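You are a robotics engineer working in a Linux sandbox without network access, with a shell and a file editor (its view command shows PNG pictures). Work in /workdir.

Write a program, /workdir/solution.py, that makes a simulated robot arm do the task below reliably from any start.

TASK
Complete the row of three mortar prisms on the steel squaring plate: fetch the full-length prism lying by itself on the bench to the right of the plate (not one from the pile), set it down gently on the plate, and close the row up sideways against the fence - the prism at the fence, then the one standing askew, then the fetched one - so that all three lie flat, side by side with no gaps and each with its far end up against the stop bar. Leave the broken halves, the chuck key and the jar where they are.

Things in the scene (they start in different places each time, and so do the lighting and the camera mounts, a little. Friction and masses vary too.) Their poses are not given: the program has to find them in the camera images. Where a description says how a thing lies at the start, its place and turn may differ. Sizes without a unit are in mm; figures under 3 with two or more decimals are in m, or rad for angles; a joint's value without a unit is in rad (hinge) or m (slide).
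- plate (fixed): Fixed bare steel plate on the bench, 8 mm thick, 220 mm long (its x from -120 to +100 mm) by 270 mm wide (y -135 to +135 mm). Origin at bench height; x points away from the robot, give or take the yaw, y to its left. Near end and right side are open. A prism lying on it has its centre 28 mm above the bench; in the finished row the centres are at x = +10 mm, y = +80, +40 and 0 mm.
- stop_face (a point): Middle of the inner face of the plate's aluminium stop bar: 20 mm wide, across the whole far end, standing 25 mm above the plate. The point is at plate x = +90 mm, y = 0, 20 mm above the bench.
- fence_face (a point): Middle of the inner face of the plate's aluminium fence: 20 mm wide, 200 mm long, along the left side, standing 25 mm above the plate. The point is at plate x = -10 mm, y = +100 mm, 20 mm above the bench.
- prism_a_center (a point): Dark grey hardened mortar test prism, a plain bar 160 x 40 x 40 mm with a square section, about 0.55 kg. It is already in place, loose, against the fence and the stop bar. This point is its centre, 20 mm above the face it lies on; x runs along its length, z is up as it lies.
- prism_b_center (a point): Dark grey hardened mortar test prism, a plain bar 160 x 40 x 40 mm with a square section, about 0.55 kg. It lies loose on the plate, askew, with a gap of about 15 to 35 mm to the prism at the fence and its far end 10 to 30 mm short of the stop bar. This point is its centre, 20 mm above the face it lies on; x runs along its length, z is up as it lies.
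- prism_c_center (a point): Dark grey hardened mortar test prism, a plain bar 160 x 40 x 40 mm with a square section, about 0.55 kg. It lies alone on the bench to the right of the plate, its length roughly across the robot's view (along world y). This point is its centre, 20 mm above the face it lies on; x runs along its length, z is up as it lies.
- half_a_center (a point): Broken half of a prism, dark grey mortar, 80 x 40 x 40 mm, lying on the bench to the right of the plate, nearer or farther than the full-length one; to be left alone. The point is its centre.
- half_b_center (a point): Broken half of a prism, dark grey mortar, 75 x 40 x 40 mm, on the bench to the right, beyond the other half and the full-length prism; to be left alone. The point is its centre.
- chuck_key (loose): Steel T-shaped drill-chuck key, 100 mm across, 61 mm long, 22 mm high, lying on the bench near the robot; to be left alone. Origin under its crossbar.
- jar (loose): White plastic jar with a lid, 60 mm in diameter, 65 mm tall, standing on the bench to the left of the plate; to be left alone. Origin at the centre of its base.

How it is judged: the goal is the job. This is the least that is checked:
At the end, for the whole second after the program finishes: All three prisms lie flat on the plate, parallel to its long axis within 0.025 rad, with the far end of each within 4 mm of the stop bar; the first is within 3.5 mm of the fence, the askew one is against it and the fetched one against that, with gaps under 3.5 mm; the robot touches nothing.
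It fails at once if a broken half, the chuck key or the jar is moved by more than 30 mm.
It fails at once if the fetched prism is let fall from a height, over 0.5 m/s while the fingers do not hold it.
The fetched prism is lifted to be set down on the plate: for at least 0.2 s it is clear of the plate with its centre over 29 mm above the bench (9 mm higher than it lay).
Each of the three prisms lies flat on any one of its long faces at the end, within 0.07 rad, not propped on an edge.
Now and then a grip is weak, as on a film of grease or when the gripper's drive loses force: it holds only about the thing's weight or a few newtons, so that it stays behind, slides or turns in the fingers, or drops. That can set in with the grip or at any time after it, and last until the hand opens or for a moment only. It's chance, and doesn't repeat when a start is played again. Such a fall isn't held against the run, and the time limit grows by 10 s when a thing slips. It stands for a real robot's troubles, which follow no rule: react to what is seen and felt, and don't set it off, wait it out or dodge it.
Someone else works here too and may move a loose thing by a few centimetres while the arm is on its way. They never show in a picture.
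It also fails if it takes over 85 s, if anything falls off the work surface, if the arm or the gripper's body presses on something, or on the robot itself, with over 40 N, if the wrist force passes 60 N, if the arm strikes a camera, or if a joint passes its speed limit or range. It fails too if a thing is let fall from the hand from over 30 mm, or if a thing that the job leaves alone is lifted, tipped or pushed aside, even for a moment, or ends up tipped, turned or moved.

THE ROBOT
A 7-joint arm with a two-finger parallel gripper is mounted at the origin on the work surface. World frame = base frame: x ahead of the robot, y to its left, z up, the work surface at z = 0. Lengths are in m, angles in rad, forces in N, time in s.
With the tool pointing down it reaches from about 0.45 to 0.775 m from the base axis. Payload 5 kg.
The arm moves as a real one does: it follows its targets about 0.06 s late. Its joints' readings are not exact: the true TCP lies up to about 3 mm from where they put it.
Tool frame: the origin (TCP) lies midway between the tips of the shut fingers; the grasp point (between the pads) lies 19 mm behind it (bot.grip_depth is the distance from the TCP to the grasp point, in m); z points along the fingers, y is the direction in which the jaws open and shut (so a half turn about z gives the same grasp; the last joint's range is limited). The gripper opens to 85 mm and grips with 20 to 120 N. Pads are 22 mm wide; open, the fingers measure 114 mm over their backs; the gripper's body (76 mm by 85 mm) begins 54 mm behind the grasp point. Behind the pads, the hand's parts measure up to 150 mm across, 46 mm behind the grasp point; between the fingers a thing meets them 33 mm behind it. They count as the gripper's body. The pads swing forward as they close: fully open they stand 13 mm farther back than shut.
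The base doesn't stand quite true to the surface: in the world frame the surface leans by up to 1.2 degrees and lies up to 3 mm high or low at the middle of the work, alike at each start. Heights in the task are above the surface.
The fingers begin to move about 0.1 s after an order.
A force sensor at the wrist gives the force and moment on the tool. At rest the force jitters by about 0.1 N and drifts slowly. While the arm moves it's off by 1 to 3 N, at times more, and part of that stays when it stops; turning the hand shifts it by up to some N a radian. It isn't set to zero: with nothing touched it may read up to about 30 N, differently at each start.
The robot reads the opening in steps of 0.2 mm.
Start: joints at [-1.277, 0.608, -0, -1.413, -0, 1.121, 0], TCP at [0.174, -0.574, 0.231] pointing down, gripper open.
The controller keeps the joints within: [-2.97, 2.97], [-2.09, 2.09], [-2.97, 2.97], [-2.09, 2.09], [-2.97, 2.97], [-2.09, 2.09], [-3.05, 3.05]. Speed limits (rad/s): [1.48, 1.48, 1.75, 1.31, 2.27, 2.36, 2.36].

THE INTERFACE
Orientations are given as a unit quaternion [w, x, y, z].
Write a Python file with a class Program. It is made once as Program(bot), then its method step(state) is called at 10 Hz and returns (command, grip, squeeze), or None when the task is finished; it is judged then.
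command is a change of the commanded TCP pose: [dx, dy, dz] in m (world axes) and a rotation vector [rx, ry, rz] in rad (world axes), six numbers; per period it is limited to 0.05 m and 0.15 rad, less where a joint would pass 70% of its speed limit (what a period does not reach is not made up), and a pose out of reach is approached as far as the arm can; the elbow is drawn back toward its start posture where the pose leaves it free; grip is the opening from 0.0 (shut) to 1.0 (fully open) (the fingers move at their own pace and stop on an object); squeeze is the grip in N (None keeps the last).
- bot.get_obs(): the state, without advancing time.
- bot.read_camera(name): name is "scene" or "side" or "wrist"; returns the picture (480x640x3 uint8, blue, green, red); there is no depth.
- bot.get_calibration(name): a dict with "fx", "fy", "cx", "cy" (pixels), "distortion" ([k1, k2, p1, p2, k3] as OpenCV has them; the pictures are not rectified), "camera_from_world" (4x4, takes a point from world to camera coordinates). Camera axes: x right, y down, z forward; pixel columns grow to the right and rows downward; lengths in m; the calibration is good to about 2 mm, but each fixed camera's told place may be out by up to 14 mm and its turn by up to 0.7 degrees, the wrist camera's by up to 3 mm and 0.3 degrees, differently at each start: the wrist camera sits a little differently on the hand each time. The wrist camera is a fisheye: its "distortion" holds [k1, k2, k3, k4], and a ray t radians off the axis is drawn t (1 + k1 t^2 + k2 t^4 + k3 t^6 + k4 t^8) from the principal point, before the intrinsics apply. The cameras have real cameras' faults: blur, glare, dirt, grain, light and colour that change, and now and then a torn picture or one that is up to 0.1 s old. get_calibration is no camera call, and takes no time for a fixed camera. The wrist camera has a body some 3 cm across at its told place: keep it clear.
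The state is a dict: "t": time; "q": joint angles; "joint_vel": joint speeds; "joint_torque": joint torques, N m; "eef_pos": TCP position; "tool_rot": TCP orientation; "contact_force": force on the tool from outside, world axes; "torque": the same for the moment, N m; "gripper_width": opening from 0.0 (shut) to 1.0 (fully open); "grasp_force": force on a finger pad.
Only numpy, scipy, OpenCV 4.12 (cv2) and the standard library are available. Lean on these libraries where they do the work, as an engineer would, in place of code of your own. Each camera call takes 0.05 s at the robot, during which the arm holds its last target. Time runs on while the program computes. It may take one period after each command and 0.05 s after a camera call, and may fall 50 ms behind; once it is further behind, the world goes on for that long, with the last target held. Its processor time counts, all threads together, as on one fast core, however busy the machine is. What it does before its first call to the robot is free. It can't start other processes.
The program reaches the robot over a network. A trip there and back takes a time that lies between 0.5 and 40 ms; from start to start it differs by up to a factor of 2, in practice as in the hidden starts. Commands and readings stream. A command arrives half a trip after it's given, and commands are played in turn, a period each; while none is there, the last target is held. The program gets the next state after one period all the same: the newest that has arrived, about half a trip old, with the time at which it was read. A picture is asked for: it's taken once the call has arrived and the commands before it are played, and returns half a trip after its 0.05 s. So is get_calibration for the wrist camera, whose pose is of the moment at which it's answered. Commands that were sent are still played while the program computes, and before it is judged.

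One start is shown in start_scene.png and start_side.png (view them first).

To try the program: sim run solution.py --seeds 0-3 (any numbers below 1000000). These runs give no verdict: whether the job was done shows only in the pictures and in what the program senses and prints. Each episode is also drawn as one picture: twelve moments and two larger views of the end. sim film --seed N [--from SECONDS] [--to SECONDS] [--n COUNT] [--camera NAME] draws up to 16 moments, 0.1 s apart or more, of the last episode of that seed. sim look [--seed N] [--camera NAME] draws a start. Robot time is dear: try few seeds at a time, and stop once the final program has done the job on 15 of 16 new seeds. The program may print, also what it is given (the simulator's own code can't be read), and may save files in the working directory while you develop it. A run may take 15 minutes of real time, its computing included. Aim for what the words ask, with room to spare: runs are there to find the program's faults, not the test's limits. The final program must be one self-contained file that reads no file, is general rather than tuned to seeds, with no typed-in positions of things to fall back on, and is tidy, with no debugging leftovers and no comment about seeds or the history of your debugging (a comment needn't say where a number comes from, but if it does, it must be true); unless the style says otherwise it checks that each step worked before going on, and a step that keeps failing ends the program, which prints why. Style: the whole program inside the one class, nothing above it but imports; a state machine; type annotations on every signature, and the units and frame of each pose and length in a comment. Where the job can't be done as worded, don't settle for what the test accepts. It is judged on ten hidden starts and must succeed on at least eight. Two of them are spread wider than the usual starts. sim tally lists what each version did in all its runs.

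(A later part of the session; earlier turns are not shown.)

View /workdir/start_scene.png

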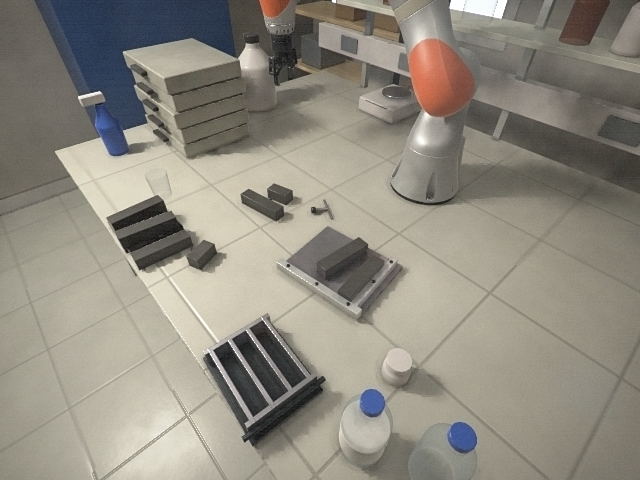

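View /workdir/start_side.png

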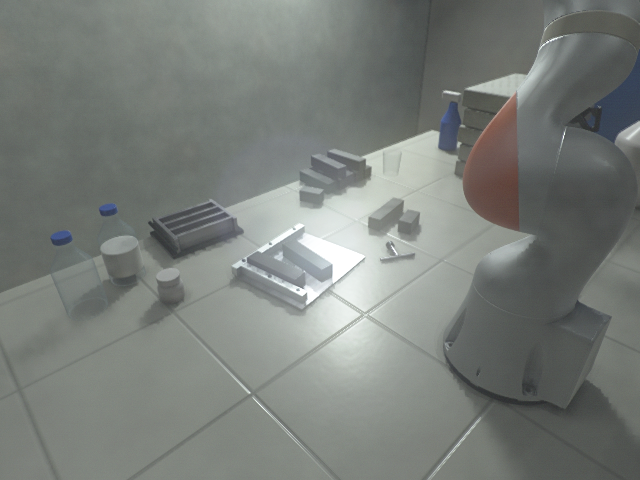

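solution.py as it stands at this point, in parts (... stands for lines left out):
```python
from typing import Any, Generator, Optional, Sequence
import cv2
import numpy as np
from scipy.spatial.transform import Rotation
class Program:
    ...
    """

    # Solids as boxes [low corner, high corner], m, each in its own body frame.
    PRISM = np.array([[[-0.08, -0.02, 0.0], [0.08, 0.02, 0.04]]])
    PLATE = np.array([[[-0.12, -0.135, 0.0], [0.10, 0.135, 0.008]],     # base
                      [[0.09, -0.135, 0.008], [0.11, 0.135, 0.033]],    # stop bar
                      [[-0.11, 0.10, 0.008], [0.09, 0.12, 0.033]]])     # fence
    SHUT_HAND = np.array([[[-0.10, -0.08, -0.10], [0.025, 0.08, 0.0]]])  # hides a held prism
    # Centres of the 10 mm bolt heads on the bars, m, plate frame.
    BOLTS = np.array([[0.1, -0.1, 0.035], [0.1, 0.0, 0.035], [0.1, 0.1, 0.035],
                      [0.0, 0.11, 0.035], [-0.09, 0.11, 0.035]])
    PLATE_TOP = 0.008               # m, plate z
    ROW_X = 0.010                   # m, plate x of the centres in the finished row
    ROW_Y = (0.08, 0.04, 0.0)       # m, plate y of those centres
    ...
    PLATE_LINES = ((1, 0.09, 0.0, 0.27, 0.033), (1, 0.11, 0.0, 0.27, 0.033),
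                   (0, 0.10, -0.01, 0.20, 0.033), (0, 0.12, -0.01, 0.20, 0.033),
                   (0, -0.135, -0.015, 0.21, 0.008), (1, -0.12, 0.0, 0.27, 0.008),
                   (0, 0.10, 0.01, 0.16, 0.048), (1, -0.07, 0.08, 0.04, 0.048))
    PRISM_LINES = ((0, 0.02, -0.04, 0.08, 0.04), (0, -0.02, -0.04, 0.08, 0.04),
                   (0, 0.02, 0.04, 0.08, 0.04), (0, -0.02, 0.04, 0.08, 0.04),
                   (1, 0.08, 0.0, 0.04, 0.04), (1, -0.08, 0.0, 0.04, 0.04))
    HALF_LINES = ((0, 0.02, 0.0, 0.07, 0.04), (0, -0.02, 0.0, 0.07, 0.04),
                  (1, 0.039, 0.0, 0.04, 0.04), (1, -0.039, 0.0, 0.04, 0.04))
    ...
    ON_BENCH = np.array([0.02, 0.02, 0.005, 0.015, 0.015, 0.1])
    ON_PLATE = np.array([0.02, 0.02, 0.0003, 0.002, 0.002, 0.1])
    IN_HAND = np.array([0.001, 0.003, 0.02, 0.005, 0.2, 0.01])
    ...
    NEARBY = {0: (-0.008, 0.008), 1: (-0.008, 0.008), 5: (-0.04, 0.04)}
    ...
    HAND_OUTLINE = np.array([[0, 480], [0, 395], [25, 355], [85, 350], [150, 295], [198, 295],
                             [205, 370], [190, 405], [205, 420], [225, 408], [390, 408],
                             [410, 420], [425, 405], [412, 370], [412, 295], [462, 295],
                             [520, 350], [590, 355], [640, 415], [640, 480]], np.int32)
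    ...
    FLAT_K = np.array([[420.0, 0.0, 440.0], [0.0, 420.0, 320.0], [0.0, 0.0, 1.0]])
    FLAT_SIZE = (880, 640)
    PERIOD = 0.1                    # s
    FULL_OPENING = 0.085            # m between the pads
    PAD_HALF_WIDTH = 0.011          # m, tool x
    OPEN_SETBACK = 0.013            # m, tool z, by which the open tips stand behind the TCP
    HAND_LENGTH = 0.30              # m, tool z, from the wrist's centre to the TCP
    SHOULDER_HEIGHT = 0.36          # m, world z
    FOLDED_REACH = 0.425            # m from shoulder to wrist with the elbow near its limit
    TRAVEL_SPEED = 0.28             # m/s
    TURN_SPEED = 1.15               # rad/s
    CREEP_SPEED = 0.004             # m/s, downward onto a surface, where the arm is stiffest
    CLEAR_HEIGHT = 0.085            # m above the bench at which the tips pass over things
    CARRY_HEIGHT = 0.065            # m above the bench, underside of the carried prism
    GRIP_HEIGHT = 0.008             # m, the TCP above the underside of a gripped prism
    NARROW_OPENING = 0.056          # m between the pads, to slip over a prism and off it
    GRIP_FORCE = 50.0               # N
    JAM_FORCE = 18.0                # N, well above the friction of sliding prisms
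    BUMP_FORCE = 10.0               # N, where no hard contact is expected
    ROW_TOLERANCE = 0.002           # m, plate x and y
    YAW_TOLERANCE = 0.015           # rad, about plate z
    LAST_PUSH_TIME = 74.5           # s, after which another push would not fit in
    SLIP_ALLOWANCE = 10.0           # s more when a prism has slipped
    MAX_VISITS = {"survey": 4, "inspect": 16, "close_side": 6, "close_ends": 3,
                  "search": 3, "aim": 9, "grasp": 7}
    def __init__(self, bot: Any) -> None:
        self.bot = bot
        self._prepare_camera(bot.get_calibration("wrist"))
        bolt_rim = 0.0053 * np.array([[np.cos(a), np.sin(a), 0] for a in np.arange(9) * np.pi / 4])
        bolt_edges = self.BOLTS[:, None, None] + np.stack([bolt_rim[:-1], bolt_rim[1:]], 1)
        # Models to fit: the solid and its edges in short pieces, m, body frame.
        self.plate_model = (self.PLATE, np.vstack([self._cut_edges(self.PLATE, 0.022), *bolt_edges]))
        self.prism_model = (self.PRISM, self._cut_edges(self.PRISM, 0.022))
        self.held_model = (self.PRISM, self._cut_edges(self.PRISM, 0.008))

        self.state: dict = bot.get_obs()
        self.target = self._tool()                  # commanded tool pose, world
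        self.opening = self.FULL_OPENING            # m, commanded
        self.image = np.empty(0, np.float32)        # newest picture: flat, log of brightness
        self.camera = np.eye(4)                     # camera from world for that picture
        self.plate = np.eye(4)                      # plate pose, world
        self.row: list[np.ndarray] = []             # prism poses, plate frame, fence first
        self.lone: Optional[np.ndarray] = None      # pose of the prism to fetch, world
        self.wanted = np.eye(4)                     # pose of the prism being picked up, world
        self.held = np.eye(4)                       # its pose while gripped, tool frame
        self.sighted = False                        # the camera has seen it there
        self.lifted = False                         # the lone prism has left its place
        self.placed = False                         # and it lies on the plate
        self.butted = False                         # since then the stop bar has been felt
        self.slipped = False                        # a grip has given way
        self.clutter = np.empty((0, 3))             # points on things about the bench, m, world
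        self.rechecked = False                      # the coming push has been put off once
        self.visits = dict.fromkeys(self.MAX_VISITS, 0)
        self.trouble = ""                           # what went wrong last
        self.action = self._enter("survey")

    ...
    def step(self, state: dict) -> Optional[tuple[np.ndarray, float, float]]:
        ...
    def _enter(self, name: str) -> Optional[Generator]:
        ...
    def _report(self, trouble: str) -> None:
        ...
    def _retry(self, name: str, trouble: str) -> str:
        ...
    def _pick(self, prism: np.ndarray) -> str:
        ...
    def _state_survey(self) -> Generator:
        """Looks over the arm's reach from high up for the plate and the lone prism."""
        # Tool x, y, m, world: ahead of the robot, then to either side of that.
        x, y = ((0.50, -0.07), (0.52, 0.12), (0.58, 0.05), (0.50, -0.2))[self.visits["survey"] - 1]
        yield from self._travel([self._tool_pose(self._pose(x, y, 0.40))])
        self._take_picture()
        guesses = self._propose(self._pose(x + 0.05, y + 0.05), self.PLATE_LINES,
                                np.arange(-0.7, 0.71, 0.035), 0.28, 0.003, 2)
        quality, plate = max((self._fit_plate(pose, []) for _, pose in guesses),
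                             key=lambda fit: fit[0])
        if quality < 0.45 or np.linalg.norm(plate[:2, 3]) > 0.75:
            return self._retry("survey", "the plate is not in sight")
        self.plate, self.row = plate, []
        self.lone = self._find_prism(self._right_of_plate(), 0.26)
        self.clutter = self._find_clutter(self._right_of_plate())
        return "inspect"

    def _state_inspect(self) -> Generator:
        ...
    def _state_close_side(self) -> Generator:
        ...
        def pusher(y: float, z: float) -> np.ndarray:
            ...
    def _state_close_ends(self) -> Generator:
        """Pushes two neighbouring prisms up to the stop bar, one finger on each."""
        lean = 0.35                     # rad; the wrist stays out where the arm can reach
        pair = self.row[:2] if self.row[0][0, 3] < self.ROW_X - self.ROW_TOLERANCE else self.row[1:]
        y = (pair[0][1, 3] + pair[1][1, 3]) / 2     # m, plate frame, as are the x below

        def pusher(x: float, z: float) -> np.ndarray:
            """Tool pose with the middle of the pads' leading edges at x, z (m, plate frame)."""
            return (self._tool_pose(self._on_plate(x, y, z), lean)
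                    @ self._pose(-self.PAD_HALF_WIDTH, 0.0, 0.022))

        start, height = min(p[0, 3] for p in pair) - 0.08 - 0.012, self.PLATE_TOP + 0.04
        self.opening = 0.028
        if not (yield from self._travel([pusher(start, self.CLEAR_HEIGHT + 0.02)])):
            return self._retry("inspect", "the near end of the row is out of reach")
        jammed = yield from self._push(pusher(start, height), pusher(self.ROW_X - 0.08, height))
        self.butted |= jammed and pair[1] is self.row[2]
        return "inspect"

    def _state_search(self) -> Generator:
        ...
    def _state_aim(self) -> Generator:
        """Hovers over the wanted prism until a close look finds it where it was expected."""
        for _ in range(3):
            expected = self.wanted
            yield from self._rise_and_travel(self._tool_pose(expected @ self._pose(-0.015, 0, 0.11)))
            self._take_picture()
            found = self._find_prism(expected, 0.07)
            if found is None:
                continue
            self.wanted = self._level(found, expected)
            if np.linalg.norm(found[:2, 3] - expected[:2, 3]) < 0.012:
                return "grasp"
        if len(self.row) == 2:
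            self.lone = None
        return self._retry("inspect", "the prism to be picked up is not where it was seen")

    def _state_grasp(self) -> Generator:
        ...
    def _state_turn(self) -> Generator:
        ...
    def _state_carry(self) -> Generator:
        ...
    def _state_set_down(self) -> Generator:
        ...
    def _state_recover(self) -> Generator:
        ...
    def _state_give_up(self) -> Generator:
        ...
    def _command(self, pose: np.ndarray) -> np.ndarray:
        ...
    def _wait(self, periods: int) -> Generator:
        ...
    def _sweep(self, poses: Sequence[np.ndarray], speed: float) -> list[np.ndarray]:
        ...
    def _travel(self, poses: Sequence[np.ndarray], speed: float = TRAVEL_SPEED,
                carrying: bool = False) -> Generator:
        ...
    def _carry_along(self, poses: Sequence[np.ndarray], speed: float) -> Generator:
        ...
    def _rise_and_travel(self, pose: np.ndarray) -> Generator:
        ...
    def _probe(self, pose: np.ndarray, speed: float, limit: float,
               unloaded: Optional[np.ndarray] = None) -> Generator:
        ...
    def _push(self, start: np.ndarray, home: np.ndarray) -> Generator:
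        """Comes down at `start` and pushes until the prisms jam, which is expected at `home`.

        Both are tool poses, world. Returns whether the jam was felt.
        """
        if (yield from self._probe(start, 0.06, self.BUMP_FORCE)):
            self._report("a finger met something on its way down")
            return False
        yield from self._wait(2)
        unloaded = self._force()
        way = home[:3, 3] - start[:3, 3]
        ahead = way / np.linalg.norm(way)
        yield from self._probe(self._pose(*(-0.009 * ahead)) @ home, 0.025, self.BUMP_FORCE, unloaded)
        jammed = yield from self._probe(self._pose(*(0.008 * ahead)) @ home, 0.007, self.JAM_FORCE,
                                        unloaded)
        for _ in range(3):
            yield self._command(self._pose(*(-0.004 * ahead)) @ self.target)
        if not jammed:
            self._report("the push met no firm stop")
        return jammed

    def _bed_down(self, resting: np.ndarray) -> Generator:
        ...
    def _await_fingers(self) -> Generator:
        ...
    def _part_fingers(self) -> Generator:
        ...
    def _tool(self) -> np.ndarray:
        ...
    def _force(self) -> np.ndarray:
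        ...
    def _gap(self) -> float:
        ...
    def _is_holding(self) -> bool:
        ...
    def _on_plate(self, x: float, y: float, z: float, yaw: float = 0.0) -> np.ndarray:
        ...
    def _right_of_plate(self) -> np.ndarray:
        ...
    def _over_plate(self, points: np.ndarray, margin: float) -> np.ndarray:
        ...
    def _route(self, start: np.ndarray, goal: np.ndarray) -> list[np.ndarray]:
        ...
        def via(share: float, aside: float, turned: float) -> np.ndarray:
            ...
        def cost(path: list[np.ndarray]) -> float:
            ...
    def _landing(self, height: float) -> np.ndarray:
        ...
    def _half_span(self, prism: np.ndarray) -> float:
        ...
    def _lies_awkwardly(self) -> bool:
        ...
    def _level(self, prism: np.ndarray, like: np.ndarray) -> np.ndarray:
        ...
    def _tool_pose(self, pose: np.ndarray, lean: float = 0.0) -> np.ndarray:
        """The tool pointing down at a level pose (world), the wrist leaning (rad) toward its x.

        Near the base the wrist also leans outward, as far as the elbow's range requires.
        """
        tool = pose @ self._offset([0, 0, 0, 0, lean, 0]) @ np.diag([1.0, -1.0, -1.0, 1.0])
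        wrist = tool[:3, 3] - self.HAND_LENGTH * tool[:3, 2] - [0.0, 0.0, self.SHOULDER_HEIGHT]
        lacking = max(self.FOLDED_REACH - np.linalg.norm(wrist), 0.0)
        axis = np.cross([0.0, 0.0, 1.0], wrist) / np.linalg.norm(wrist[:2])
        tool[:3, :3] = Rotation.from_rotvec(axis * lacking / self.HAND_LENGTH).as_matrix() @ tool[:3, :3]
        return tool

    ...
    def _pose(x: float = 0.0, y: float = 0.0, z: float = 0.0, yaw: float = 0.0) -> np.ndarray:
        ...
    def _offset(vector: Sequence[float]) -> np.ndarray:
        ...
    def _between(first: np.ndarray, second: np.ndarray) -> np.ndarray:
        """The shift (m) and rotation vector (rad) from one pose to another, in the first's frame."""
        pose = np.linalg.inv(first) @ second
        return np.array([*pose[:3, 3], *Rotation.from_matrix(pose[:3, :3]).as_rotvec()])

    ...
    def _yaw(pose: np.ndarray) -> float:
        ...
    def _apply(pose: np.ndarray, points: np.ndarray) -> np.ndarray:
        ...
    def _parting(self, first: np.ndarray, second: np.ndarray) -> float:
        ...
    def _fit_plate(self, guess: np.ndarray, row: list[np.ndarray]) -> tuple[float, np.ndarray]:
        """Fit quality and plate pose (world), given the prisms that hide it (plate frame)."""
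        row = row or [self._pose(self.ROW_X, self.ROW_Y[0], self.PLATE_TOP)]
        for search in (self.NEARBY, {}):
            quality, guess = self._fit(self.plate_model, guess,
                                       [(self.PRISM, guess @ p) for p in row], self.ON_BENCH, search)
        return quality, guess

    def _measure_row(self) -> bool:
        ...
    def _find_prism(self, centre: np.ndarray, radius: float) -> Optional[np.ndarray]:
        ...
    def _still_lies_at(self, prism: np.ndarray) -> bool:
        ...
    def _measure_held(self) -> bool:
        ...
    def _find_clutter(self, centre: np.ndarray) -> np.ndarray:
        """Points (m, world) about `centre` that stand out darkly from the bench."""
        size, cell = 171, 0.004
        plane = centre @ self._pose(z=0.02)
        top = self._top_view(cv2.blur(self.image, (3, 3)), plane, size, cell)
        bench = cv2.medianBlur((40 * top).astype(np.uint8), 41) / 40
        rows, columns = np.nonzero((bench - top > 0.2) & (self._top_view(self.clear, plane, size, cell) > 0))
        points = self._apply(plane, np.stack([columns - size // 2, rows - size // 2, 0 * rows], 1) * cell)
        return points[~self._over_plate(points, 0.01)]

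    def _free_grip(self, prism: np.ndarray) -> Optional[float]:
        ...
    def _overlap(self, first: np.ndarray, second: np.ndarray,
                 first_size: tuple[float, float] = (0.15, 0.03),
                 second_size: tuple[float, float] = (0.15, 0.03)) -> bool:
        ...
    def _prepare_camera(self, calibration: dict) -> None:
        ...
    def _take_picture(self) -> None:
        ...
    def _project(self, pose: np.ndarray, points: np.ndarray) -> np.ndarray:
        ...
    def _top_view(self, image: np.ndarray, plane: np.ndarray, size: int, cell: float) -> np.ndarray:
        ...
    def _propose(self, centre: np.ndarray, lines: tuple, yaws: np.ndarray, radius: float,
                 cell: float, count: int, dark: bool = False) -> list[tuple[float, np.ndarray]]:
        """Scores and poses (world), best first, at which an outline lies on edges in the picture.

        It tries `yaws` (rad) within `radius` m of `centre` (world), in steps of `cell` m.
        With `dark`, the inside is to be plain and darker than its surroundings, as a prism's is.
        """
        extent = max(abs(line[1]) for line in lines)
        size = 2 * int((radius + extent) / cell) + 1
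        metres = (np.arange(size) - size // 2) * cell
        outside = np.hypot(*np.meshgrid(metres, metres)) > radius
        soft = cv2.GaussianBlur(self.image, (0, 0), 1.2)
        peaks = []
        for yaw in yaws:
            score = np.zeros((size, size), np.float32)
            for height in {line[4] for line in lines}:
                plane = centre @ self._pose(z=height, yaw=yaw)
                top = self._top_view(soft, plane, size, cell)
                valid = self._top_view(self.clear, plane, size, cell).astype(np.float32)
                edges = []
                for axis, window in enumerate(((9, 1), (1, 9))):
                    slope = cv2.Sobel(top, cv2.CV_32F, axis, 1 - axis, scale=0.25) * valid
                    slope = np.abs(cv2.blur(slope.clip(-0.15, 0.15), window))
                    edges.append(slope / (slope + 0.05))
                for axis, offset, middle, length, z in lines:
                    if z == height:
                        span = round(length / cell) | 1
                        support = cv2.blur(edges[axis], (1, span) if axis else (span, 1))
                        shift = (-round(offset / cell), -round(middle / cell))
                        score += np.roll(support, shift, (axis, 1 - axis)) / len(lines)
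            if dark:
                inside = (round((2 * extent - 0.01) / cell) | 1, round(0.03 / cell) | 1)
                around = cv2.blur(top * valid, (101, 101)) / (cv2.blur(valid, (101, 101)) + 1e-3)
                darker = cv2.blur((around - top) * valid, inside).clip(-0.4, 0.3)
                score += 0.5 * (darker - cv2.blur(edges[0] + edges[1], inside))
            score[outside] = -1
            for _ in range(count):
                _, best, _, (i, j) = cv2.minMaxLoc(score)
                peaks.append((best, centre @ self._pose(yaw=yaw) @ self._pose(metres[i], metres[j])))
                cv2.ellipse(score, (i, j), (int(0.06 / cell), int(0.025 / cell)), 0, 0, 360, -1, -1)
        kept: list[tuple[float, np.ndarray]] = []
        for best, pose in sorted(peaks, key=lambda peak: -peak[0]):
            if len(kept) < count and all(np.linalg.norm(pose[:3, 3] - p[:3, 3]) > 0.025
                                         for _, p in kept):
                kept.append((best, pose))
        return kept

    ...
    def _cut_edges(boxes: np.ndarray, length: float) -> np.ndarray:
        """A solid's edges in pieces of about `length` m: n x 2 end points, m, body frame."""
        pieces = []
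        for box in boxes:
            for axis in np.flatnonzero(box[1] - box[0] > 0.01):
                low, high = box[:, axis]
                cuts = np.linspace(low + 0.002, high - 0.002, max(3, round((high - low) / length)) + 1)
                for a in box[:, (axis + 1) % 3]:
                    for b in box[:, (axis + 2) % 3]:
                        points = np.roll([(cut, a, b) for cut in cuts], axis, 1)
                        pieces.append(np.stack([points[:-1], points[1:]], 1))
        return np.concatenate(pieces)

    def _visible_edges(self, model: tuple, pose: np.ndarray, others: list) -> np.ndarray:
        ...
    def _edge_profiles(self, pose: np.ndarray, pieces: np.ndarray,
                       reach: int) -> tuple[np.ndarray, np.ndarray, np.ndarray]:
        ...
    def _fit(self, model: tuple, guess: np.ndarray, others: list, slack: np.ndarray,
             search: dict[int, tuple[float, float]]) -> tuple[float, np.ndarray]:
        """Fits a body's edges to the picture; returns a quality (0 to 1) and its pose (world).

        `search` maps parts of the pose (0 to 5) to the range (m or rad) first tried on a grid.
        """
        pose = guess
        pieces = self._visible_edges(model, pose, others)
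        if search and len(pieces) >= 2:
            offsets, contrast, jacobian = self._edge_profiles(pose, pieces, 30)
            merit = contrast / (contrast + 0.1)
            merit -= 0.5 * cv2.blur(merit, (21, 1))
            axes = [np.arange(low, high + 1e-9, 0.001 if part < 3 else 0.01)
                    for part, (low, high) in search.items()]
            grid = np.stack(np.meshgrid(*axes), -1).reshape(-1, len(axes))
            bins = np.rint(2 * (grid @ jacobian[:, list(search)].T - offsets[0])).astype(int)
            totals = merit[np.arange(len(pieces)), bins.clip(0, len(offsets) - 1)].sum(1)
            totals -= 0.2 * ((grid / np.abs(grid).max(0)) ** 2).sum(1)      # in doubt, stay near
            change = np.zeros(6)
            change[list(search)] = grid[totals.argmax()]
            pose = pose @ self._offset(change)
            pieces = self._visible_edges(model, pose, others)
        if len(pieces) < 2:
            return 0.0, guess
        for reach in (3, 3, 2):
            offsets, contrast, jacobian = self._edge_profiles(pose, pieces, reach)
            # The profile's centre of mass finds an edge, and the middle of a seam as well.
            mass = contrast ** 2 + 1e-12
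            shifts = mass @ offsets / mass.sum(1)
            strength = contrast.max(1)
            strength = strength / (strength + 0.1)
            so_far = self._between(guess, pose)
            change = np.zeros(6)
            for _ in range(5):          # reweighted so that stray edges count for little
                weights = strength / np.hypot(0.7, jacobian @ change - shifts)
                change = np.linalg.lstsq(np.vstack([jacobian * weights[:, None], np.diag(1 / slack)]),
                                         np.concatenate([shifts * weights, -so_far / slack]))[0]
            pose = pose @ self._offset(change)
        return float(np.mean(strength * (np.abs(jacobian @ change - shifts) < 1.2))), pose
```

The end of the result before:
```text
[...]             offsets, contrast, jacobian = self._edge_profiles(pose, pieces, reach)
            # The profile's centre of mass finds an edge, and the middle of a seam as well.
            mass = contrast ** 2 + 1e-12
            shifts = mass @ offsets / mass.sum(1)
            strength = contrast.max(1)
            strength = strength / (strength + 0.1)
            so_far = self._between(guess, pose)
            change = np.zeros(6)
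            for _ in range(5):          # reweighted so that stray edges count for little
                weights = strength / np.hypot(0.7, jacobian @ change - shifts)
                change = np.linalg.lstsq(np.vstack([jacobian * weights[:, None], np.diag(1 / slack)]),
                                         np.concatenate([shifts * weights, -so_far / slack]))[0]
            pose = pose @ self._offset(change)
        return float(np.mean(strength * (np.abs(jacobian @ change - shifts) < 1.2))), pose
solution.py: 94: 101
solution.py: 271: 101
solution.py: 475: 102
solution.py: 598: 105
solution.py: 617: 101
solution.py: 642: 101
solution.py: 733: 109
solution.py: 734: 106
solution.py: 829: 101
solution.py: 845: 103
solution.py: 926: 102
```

```bash
cd /workdir; python3 - <<'E'
exec(open('ed.py').read())
rep("""        self.plate_model = (self.PLATE, np.vstack([self._cut_edges(self.PLATE, 0.022), *bolt_edges]))
""","""        self.plate_model = (self.PLATE, np.vstack([self._cut_edges(self.PLATE, 0.022), *bolts]))
""")
rep("bolt_edges = self.BOLTS","bolts = self.BOLTS")
rep("""            yield from self._rise_and_travel(self._tool_pose(expected @ self._pose(-0.015, 0, 0.11)))
""","""            hover = expected @ self._pose(-0.015, 0.0, 0.11)
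            yield from self._rise_and_travel(self._tool_pose(hover))
""")
rep("""        yield from self._probe(self._pose(*(-0.009 * ahead)) @ home, 0.025, self.BUMP_FORCE, unloaded)
        jammed = yield from self._probe(self._pose(*(0.008 * ahead)) @ home, 0.007, self.JAM_FORCE,
                                        unloaded)
""","""        before, beyond = (self._pose(*(distance * ahead)) @ home for distance in (-0.009, 0.008))
        yield from self._probe(before, 0.025, self.BUMP_FORCE, unloaded)
        jammed = yield from self._probe(beyond, 0.007, self.JAM_FORCE, unloaded)
""")
rep("""        tool[:3, :3] = Rotation.from_rotvec(axis * lacking / self.HAND_LENGTH).as_matrix() @ tool[:3, :3]
""","""        outward = Rotation.from_rotvec(axis * lacking / self.HAND_LENGTH)
        tool[:3, :3] = outward.as_matrix() @ tool[:3, :3]
""")
rep("The shift (m) and rotation vector (rad) from one pose to another, in the first's frame.","The shift (m) and rotation vector (rad) from one pose to another, in its frame.")
rep("""            quality, guess = self._fit(self.plate_model, guess,
                                       [(self.PRISM, guess @ p) for p in row], self.ON_BENCH, search)""","""            others = [(self.PRISM, guess @ p) for p in row]
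            quality, guess = self._fit(self.plate_model, guess, others, self.ON_BENCH, search)""")
rep("""        rows, columns = np.nonzero((bench - top > 0.2) & (self._top_view(self.clear, plane, size, cell) > 0))
        points = self._apply(plane, np.stack([columns - size // 2, rows - size // 2, 0 * rows], 1) * cell)
""","""        valid = self._top_view(self.clear, plane, size, cell) > 0
        y, x = (np.array(np.nonzero(valid & (bench - top > 0.2))) - size // 2) * cell
        points = self._apply(plane, np.stack([x, y, np.zeros_like(x)], 1))
""")
rep("""                peaks.append((best, centre @ self._pose(yaw=yaw) @ self._pose(metres[i], metres[j])))
""","""                place = self._pose(yaw=yaw) @ self._pose(metres[i], metres[j])
                peaks.append((best, centre @ place))
""")
rep("""                cuts = np.linspace(low + 0.002, high - 0.002, max(3, round((high - low) / length)) + 1)
""","""                count = max(3, round((high - low) / length))
                cuts = np.linspace(low + 0.002, high - 0.002, count + 1)
""")
rep("""                change = np.linalg.lstsq(np.vstack([jacobian * weights[:, None], np.diag(1 / slack)]),
                                         np.concatenate([shifts * weights, -so_far / slack]))[0]
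""","""                system = np.vstack([jacobian * weights[:, None], np.diag(1 / slack)])
                change = np.linalg.lstsq(system, np.r_[shifts * weights, -so_far / slack])[0]
""")
rep("# the coming push has been put off once","# the coming descent has been put off once")
rep("# hides a held prism","# the hand, tool frame")
rep("# Tool x, y, m, world: ahead of the robot, then to either side of that.","# Viewpoints, one a try: tool x, y, m, world.")
rep("""        self.opening = 0.028
""","""        self.opening = 0.028            # m; the fingers then stand a prism's width apart
""")
save()
E
awk 'length>100{print FILENAME": "FNR": "length}' solution.py; sed -n 256,600p solution.py
```

```bash
cd /workdir; sim run solution.py --seeds 100-103
```

```text
        # Offsets of the viewpoint, m, world x and y.
        for dx, dy in ((-0.04, 0.05), (0.04, -0.08), (-0.09, -0.04)):
            centre = self._pose(dx, dy) @ self._right_of_plate()
            yield from self._rise_and_travel(self._tool_pose(self._pose(z=0.33) @ centre))
            self._take_picture()
            self.lone = self._find_prism(centre, 0.26)
            if self.lone is not None:
                self.clutter = self._find_clutter(centre)
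                return self._pick(self.lone)
        return self._retry("inspect", "the lone prism is not in sight")

    def _state_aim(self) -> Generator:
        """Hovers over the wanted prism until a close look finds it where it was expected."""
        for _ in range(3):
            expected = self.wanted
            hover = expected @ self._pose(-0.015, 0.0, 0.11)
            yield from self._rise_and_travel(self._tool_pose(hover))
            self._take_picture()
            found = self._find_prism(expected, 0.07)
            if found is None:
                continue
            self.wanted = self._level(found, expected)
            if np.linalg.norm(found[:2, 3] - expected[:2, 3]) < 0.012:
                return "grasp"
        if len(self.row) == 2:
            self.lone = None
        return self._retry("inspect", "the prism to be picked up is not where it was seen")

    def _state_grasp(self) -> Generator:
        """Takes the wanted prism near its middle and checks that it comes up with the hand."""
        prism = self.wanted
        along = self._free_grip(prism)
        if along is None:
            return self._retry("inspect", "there is no room for the fingers beside the prism")
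        ground = prism @ self._pose(along)          # what lies under the fingers, world
        if self._over_plate(ground[:3, 3], 0.05):
            ground[2, 3] = self.plate[2, 3] + self.PLATE_TOP
        if not (yield from self._travel([self._tool_pose(ground @ self._pose(z=0.06))], 0.15)):
            return self._retry("inspect", "the prism to be picked up is out of reach")
        self.rechecked = not self.rechecked and not self._still_lies_at(prism)
        if self.rechecked:
            return self._retry("aim", "the prism to be picked up seems to have moved")
        yield from self._part_fingers()
        if (yield from self._probe(self._tool_pose(ground @ self._pose(z=self.GRIP_HEIGHT)), 0.05,
                                   self.BUMP_FORCE)):
            return self._retry("aim", "a finger met something beside the prism")
        self.opening = 0.0
        yield from self._await_fingers()
        if abs(self._gap() - 0.04) > 0.005 or self.state["grasp_force"] < 0.3 * self.GRIP_FORCE:
            yield from self._part_fingers()
            return self._retry("aim", "the fingers have no firm hold on the prism")

        self.held = np.linalg.inv(self._tool()) @ prism
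        self.held[1, 3] = 0.0
        self.sighted = False
        seen = self._measure_held()
        gripped, resting = self.held, self.target
        yield from self._travel([self._pose(z=0.018) @ resting], 0.06)
        slid = seen and (not self._measure_held() or self._parting(gripped, self.held) > 0.005)
        if slid or not self._is_holding():
            self.slipped = True
            yield from self._bed_down(resting)
            return self._retry("aim", "the prism slipped as it was lifted")
        return "turn" if len(self.row) == 1 else "carry"

    def _state_turn(self) -> Generator:
        """Swings the askew prism into line just above the plate, clear of its neighbour."""
        prism = np.linalg.inv(self.plate) @ self.wanted
        x, height = -0.012, self.PLATE_TOP + 0.018  # m, plate frame, as is y
        y = min(prism[1, 3], self.row[0][1, 3] - 0.02 - self._half_span(prism) - 0.012)
        path = [self._on_plate(x, y, height, yaw) @ np.linalg.inv(self.held)
                for yaw in (self._yaw(prism), 0.0)]
        for leg in (path[:1], [path[1], self._landing(height)]):
            if not (yield from self._carry_along(leg, 0.12)):
                return "recover"
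        return "set_down"

    def _state_carry(self) -> Generator:
        """Brings the prism over its place on the plate, passing over as little as it can."""
        self.lifted, self.butted, self.lone = True, False, None
        goal = self._landing(self.CARRY_HEIGHT)
        raised = self.target.copy()
        raised[2, 3] = goal[2, 3]
        for leg in ([raised], self._route(raised, goal)):
            if not (yield from self._carry_along(leg, 0.2)):
                return "recover"
        return "set_down"

    def _state_set_down(self) -> Generator:
        """Lowers the prism in stages, each after a look at how it sits in the hand."""
        # Each stage: the underside's height above the plate, m, and the speed, m/s.
        stages = ((0.03, 0.1), (0.01, 0.025))
        for height, speed in stages if len(self.row) == 2 else stages[1:]:
            if not self._measure_held():
                break
            if not (yield from self._travel([self._landing(self.PLATE_TOP + height)], speed,
                                            carrying=True)):
                yield from self._await_fingers()
                break
        if not self._is_holding():
            return "recover"
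        yield from self._bed_down(self._landing(self.PLATE_TOP))
        self.placed = len(self.row) == 2
        return "inspect"

    def _state_recover(self) -> Generator:
        """Goes after a prism that has dropped from the fingers."""
        if self._is_holding():
            self.trouble = "the arm cannot bring the prism to the plate; it is still in the hand"
            return "give_up"
        self.slipped = True
        fallen = self._tool() @ self.held
        fallen[2, 3] = self.plate[2, 3]
        yield from self._part_fingers()
        self._report("the prism has dropped")
        return "inspect" if self._over_plate(fallen[:3, 3], 0.0) else self._pick(fallen)

    def _state_give_up(self) -> Generator:
        """Gets clear of everything and says why the job is left."""
        print(f"Stopped: {self.trouble}")
        if not self._is_holding():
            yield from self._rise_and_travel(self._pose(z=0.08) @ self.target)
        return "end"

    # ------------------------------------------------------------------ motion and touch

    def _command(self, pose: np.ndarray) -> np.ndarray:
        """The command that moves the target to a tool pose (world)."""
        turn = Rotation.from_matrix(pose[:3, :3] @ self.target[:3, :3].T).as_rotvec()
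        shift = pose[:3, 3] - self.target[:3, 3]
        self.target = pose
        return np.concatenate([shift, turn])

    def _wait(self, periods: int) -> Generator:
        for _ in range(periods):
            yield np.zeros(6)

    def _sweep(self, poses: Sequence[np.ndarray], speed: float) -> list[np.ndarray]:
        """Tool poses (world), one a period, through the given ones with rounded corners."""
        origin = Rotation.from_matrix(self.target[:3, :3])
        knots = np.array([[*p[:3, 3], *(Rotation.from_matrix(p[:3, :3]) * origin.inv()).as_rotvec()]
                          for p in (self.target, *poses)])
        legs = np.diff(knots, axis=0)
        times = np.maximum(np.linalg.norm(legs[:, :3], axis=1) / speed,
                           np.linalg.norm(legs[:, 3:], axis=1) / self.TURN_SPEED) + 1e-6
        times = np.concatenate([[0.0], np.cumsum(times)])
        count = int(np.ceil(times[-1] / self.PERIOD))
        ramp = min(4, count)            # periods spent speeding up and slowing down
        samples = np.arange(2 - ramp, count + ramp) * times[-1] / count
        path = np.array([np.convolve(np.interp(samples, times, k), np.ones(ramp) / ramp, "valid")
                         for k in knots.T]).T
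        return [self._offset(point) @ self._offset([0, 0, 0, *origin.as_rotvec()])
                for point in path]

    def _travel(self, poses: Sequence[np.ndarray], speed: float = TRAVEL_SPEED,
                carrying: bool = False) -> Generator:
        """Moves through tool poses (world) to rest at the last; returns whether it got there.

        When `carrying`, it stops as soon as the grip is felt to give way.
        """
        for _ in range(3):
            for pose in self._sweep(poses, speed):
                if carrying and not self._is_holding():
                    return False
                yield self._command(pose)
            yield from self._wait(2)
            # The controller drops what the joints' speed limits cut off, so make that up.
            if self._parting(self._tool(), poses[-1]) < 0.002:
                return True
            yield from self._wait(1)
            self.target, poses = self._tool(), poses[-1:]
        return False

    def _carry_along(self, poses: Sequence[np.ndarray], speed: float) -> Generator:
        """Takes the held prism through tool poses (world); returns whether it got there."""
        if (yield from self._travel(poses, speed, carrying=True)):
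            return True
        # The grip may have given way for a moment only.
        yield from self._await_fingers()
        return self._is_holding() and (yield from self._travel(poses[-1:], speed / 2))

    def _rise_and_travel(self, pose: np.ndarray) -> Generator:
        """Goes straight up clear of all things, then to a tool pose (world) with the hand open."""
        clear = self.target.copy()
        clear[2, 3] = self.plate[2, 3] + self.CLEAR_HEIGHT + 0.015
        path = [clear, pose] if self.target[2, 3] < clear[2, 3] - 0.01 else [pose]
        if len(path) == 2 and self.opening < self.FULL_OPENING:
            yield from (self._command(p) for p in self._sweep([path.pop(0)], self.TRAVEL_SPEED))
        self.opening = self.FULL_OPENING
        yield from self._travel(path)

    def _probe(self, pose: np.ndarray, speed: float, limit: float,
               unloaded: Optional[np.ndarray] = None) -> Generator:
        """Moves straight to a tool pose (world); returns True if `limit` N stop it on the way.

        `unloaded` is the force reading (N, world) without contact, by default the present one.
        """
        unloaded = self._force() if unloaded is None else unloaded
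        way = pose[:3, 3] - self.target[:3, 3]
        length = np.linalg.norm(way) + 1e-9
        count = int(np.ceil(length / (speed * self.PERIOD)))
        back = self._between(pose, self.target)
        for left in range(count - 1, -1, -1):
            if (unloaded - self._force()) @ way / length > limit:
                return True
            yield self._command(pose @ self._offset(back * left / count))
        return False

    def _push(self, start: np.ndarray, home: np.ndarray) -> Generator:
        """Comes down at `start` and pushes until the prisms jam, which is expected at `home`.

        Both are tool poses, world. Returns whether the jam was felt.
        """
        if (yield from self._probe(start, 0.06, self.BUMP_FORCE)):
            self._report("a finger met something on its way down")
            return False
        yield from self._wait(2)
        unloaded = self._force()
        way = home[:3, 3] - start[:3, 3]
        ahead = way / np.linalg.norm(way)
        before, beyond = (self._pose(*(distance * ahead)) @ home for distance in (-0.009, 0.008))
        yield from self._probe(before, 0.025, self.BUMP_FORCE, unloaded)
        jammed = yield from self._probe(beyond, 0.007, self.JAM_FORCE, unloaded)
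        for _ in range(3):
            yield self._command(self._pose(*(-0.004 * ahead)) @ self.target)
        if not jammed:
            self._report("the push met no firm stop")
        return jammed

    def _bed_down(self, resting: np.ndarray) -> Generator:
        """Creeps down until the prism lies flat, as expected at a tool pose (world); lets go."""
        unloaded, lowest = self._force(), self._pose(z=-0.007) @ resting
        yield from self._probe(lowest, self.CREEP_SPEED, 4.5, unloaded)
        if self.target[2, 3] > resting[2, 3] + 0.003:
            # It has sunk or swung in the fingers. If only one end is down, pressing turns it flat.
            yield from self._wait(2)
            yield from self._probe(lowest, self.CREEP_SPEED, 14.0, unloaded)
        yield from self._part_fingers()

    def _await_fingers(self) -> Generator:
        """Holds still until the fingers have stopped moving."""
        yield from self._wait(3)
        for _ in range(15):
            before = self._gap()
            yield from self._wait(1)
            if abs(self._gap() - before) < 0.0005:
                break

    def _part_fingers(self) -> Generator:
        """Sets the fingers a little wider than a prism."""
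        self.opening = self.NARROW_OPENING
        yield from self._await_fingers()

    def _tool(self) -> np.ndarray:
        """The measured tool pose, world."""
        turn = Rotation.from_quat(self.state["tool_rot"], scalar_first=True)
        return self._offset([*self.state["eef_pos"], *turn.as_rotvec()])

    def _force(self) -> np.ndarray:
        """The wrist force, N, world axes, with the sensor's unknown offset."""
        return np.array(self.state["contact_force"])

    def _gap(self) -> float:
        """The measured distance between the pads, m."""
        return self.state["gripper_width"] * self.FULL_OPENING

    def _is_holding(self) -> bool:
        return self._gap() > 0.03 and self.state["grasp_force"] > 1.0

    # ------------------------------------------------------------------ places

    def _on_plate(self, x: float, y: float, z: float, yaw: float = 0.0) -> np.ndarray:
        """A level pose (world) at x, y, z (m) and yaw (rad) in the plate frame."""
        return self._pose(*self.plate[:3, 3], self._yaw(self.plate)) @ self._pose(x, y, z, yaw)

    def _right_of_plate(self) -> np.ndarray:
        """The middle of the bench area (world) in which the lone prism is sought."""
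        return self._pose(*(self.plate[:3, 3] + [0.0, -0.36, 0.0]))

    def _over_plate(self, points: np.ndarray, margin: float) -> np.ndarray:
        """Whether points (m, world) lie over the plate or within `margin` m of it."""
        local = self._apply(np.linalg.inv(self.plate), points)
        return (np.abs(local[..., :2]) < np.array([0.12, 0.135]) + margin).all(-1)

    def _route(self, start: np.ndarray, goal: np.ndarray) -> list[np.ndarray]:
        """Tool poses (world) from `start` to `goal` along which a dropped prism would hit least."""
        bars = np.concatenate([self._apply(self.plate, self.plate_model[1][:, 0]), *(
            self._apply(self.plate @ p, self.prism_model[1][:, 0]) for p in self.row)])
        own = self._apply(np.linalg.inv(self.wanted), self.clutter)
        things = np.concatenate([bars[bars[:, 2] > self.plate[2, 3] + 0.025],
                                 self.clutter[(np.abs(own[:, :2]) > [0.11, 0.05]).any(1)]])
        turn = Rotation.from_matrix(goal[:3, :3] @ start[:3, :3].T).as_rotvec()

        def via(share: float, aside: float, turned: float) -> np.ndarray:
            """The pose a share along the way, `aside` m off it in world x, a share turned."""
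            pose = self._offset([0, 0, 0, *(turned * turn)]) @ start
            pose[:3, 3] = (1 - share) * start[:3, 3] + share * goal[:3, 3] + [aside, 0, 0]
            return pose

        def cost(path: list[np.ndarray]) -> float:
            """The periods the way takes, those spent over something counted many times."""
            total = 0.0
            for pose in self._sweep(path, 0.2):
                local = self._apply(np.linalg.inv(pose @ self.held), things)
                below = (np.abs(local[:, :2]) < [0.095, 0.04]).all(1).sum()
                total += 1 + min(below, 6) + 20 * (not 0.44 < np.linalg.norm(pose[:2, 3]) < 0.75)
            return total

        return min(([via(0.15, first, 0.0), via(0.6, second, turned), goal]
                    for first in (0.0, -0.05, 0.05, 0.1) for second in (0.0, -0.06, 0.06, -0.12)
                    for turned in (0.6, 0.2, 0.95)), key=cost)

    def _landing(self, height: float) -> np.ndarray:
        """Tool pose (world) with the held prism beside the row, its underside at plate z (m)."""
        # The fingers need 30 mm beside the row, and the far end stays 10 mm from the stop bar.
        y = self.row[-1][1, 3] - 0.04 - 0.032
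        return self._on_plate(self.ROW_X - 0.01, y, height) @ np.linalg.inv(self.held)

    def _half_span(self, prism: np.ndarray) -> float:
        """How far (m, plate y) a prism (pose, plate frame) reaches from its centre."""
        return 0.08 * abs(prism[1, 0]) + 0.02 * abs(prism[0, 0])

    def _lies_awkwardly(self) -> bool:
        """Whether the outermost prism is better picked up and put straight than pushed."""
        inner, outer = self.row[-2:]
        pushable = (abs(self._yaw(outer)) < 0.4 and -0.06 < outer[0, 3] < self.ROW_X + 0.008
                    and outer[1, 3] - self._half_span(outer) > -0.11)
        return not pushable and inner[1, 3] - outer[1, 3] > 0.066

    def _level(self, prism: np.ndarray, like: np.ndarray) -> np.ndarray:
        """A prism's pose (world) without tilt, its x within a quarter turn of that of `like`."""
        turn = (self._yaw(prism) - self._yaw(like) + np.pi / 2) % np.pi - np.pi / 2
        return self._pose(*prism[:3, 3], self._yaw(like) + turn)

    def _tool_pose(self, pose: np.ndarray, lean: float = 0.0) -> np.ndarray:
        """The tool pointing down at a level pose (world), the wrist leaning (rad) toward its x.

        Near the base the wrist also leans outward, as far as the elbow's range requires.
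        """
        tool = pose @ self._offset([0, 0, 0, 0, lean, 0]) @ np.diag([1.0, -1.0, -1.0, 1.0])
        wrist = tool[:3, 3] - self.HAND_LENGTH * tool[:3, 2] - [0.0, 0.0, self.SHOULDER_HEIGHT]
        lacking = max(self.FOLDED_REACH - np.linalg.norm(wrist), 0.0)
        axis = np.cross([0.0, 0.0, 1.0], wrist) / np.linalg.norm(wrist[:2])
        outward = Rotation.from_rotvec(axis * lacking / self.HAND_LENGTH)
        tool[:3, :3] = outward.as_matrix() @ tool[:3, :3]
```

```text
seed 100: ran (42.23 s, 1.76 s of it while the program computed)
  peaks (forces smoothed over 0.04 s; joint_speed as a share of its limit): {'wrist_N': 26.97, 'joint_speed': 0.52}
  printed:
    Done: the row is seen 0.3 mm open, 0.009 rad out of line and 0.2 mm short of the stop bar
seed 101: ran (51.43 s, 2.0 s of it while the program computed)
  peaks (forces smoothed over 0.04 s; joint_speed as a share of its limit): {'wrist_N': 24.05, 'joint_speed': 0.51}
  printed:
    Done: the row is seen 0.1 mm open, 0.004 rad out of line and 0.7 mm short of the stop bar
seed 102: ran (52.38 s, 2.09 s of it while the program computed)
  peaks (forces smoothed over 0.04 s; joint_speed as a share of its limit): {'wrist_N': 24.46, 'joint_speed': 0.51}; upsets: ['prism_c was moved 26 mm at 17.0 s']
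  printed:
    Done: the row is seen 0.0 mm open, 0.002 rad out of line and 0.7 mm short of the stop bar
seed 103: ran (42.24 s, 1.91 s of it while the program computed)
  peaks (forces smoothed over 0.04 s; joint_speed as a share of its limit): {'wrist_N': 24.39, 'joint_speed': 0.64}; upsets: ['prism_c was moved 18 mm at 6.2 s']
  printed:
    Done: the row is seen 0.0 mm open, 0.003 rad out of line and 0.2 mm short of the stop bar
seed 100 drawn, picture: /workdir/pics/film_32_100.png
seed 101 drawn, picture: /workdir/pics/film_32_101.png
seed 102 drawn, picture: /workdir/pics/film_32_102.png
seed 103 drawn, picture: /workdir/pics/film_32_103.png
4 run
```

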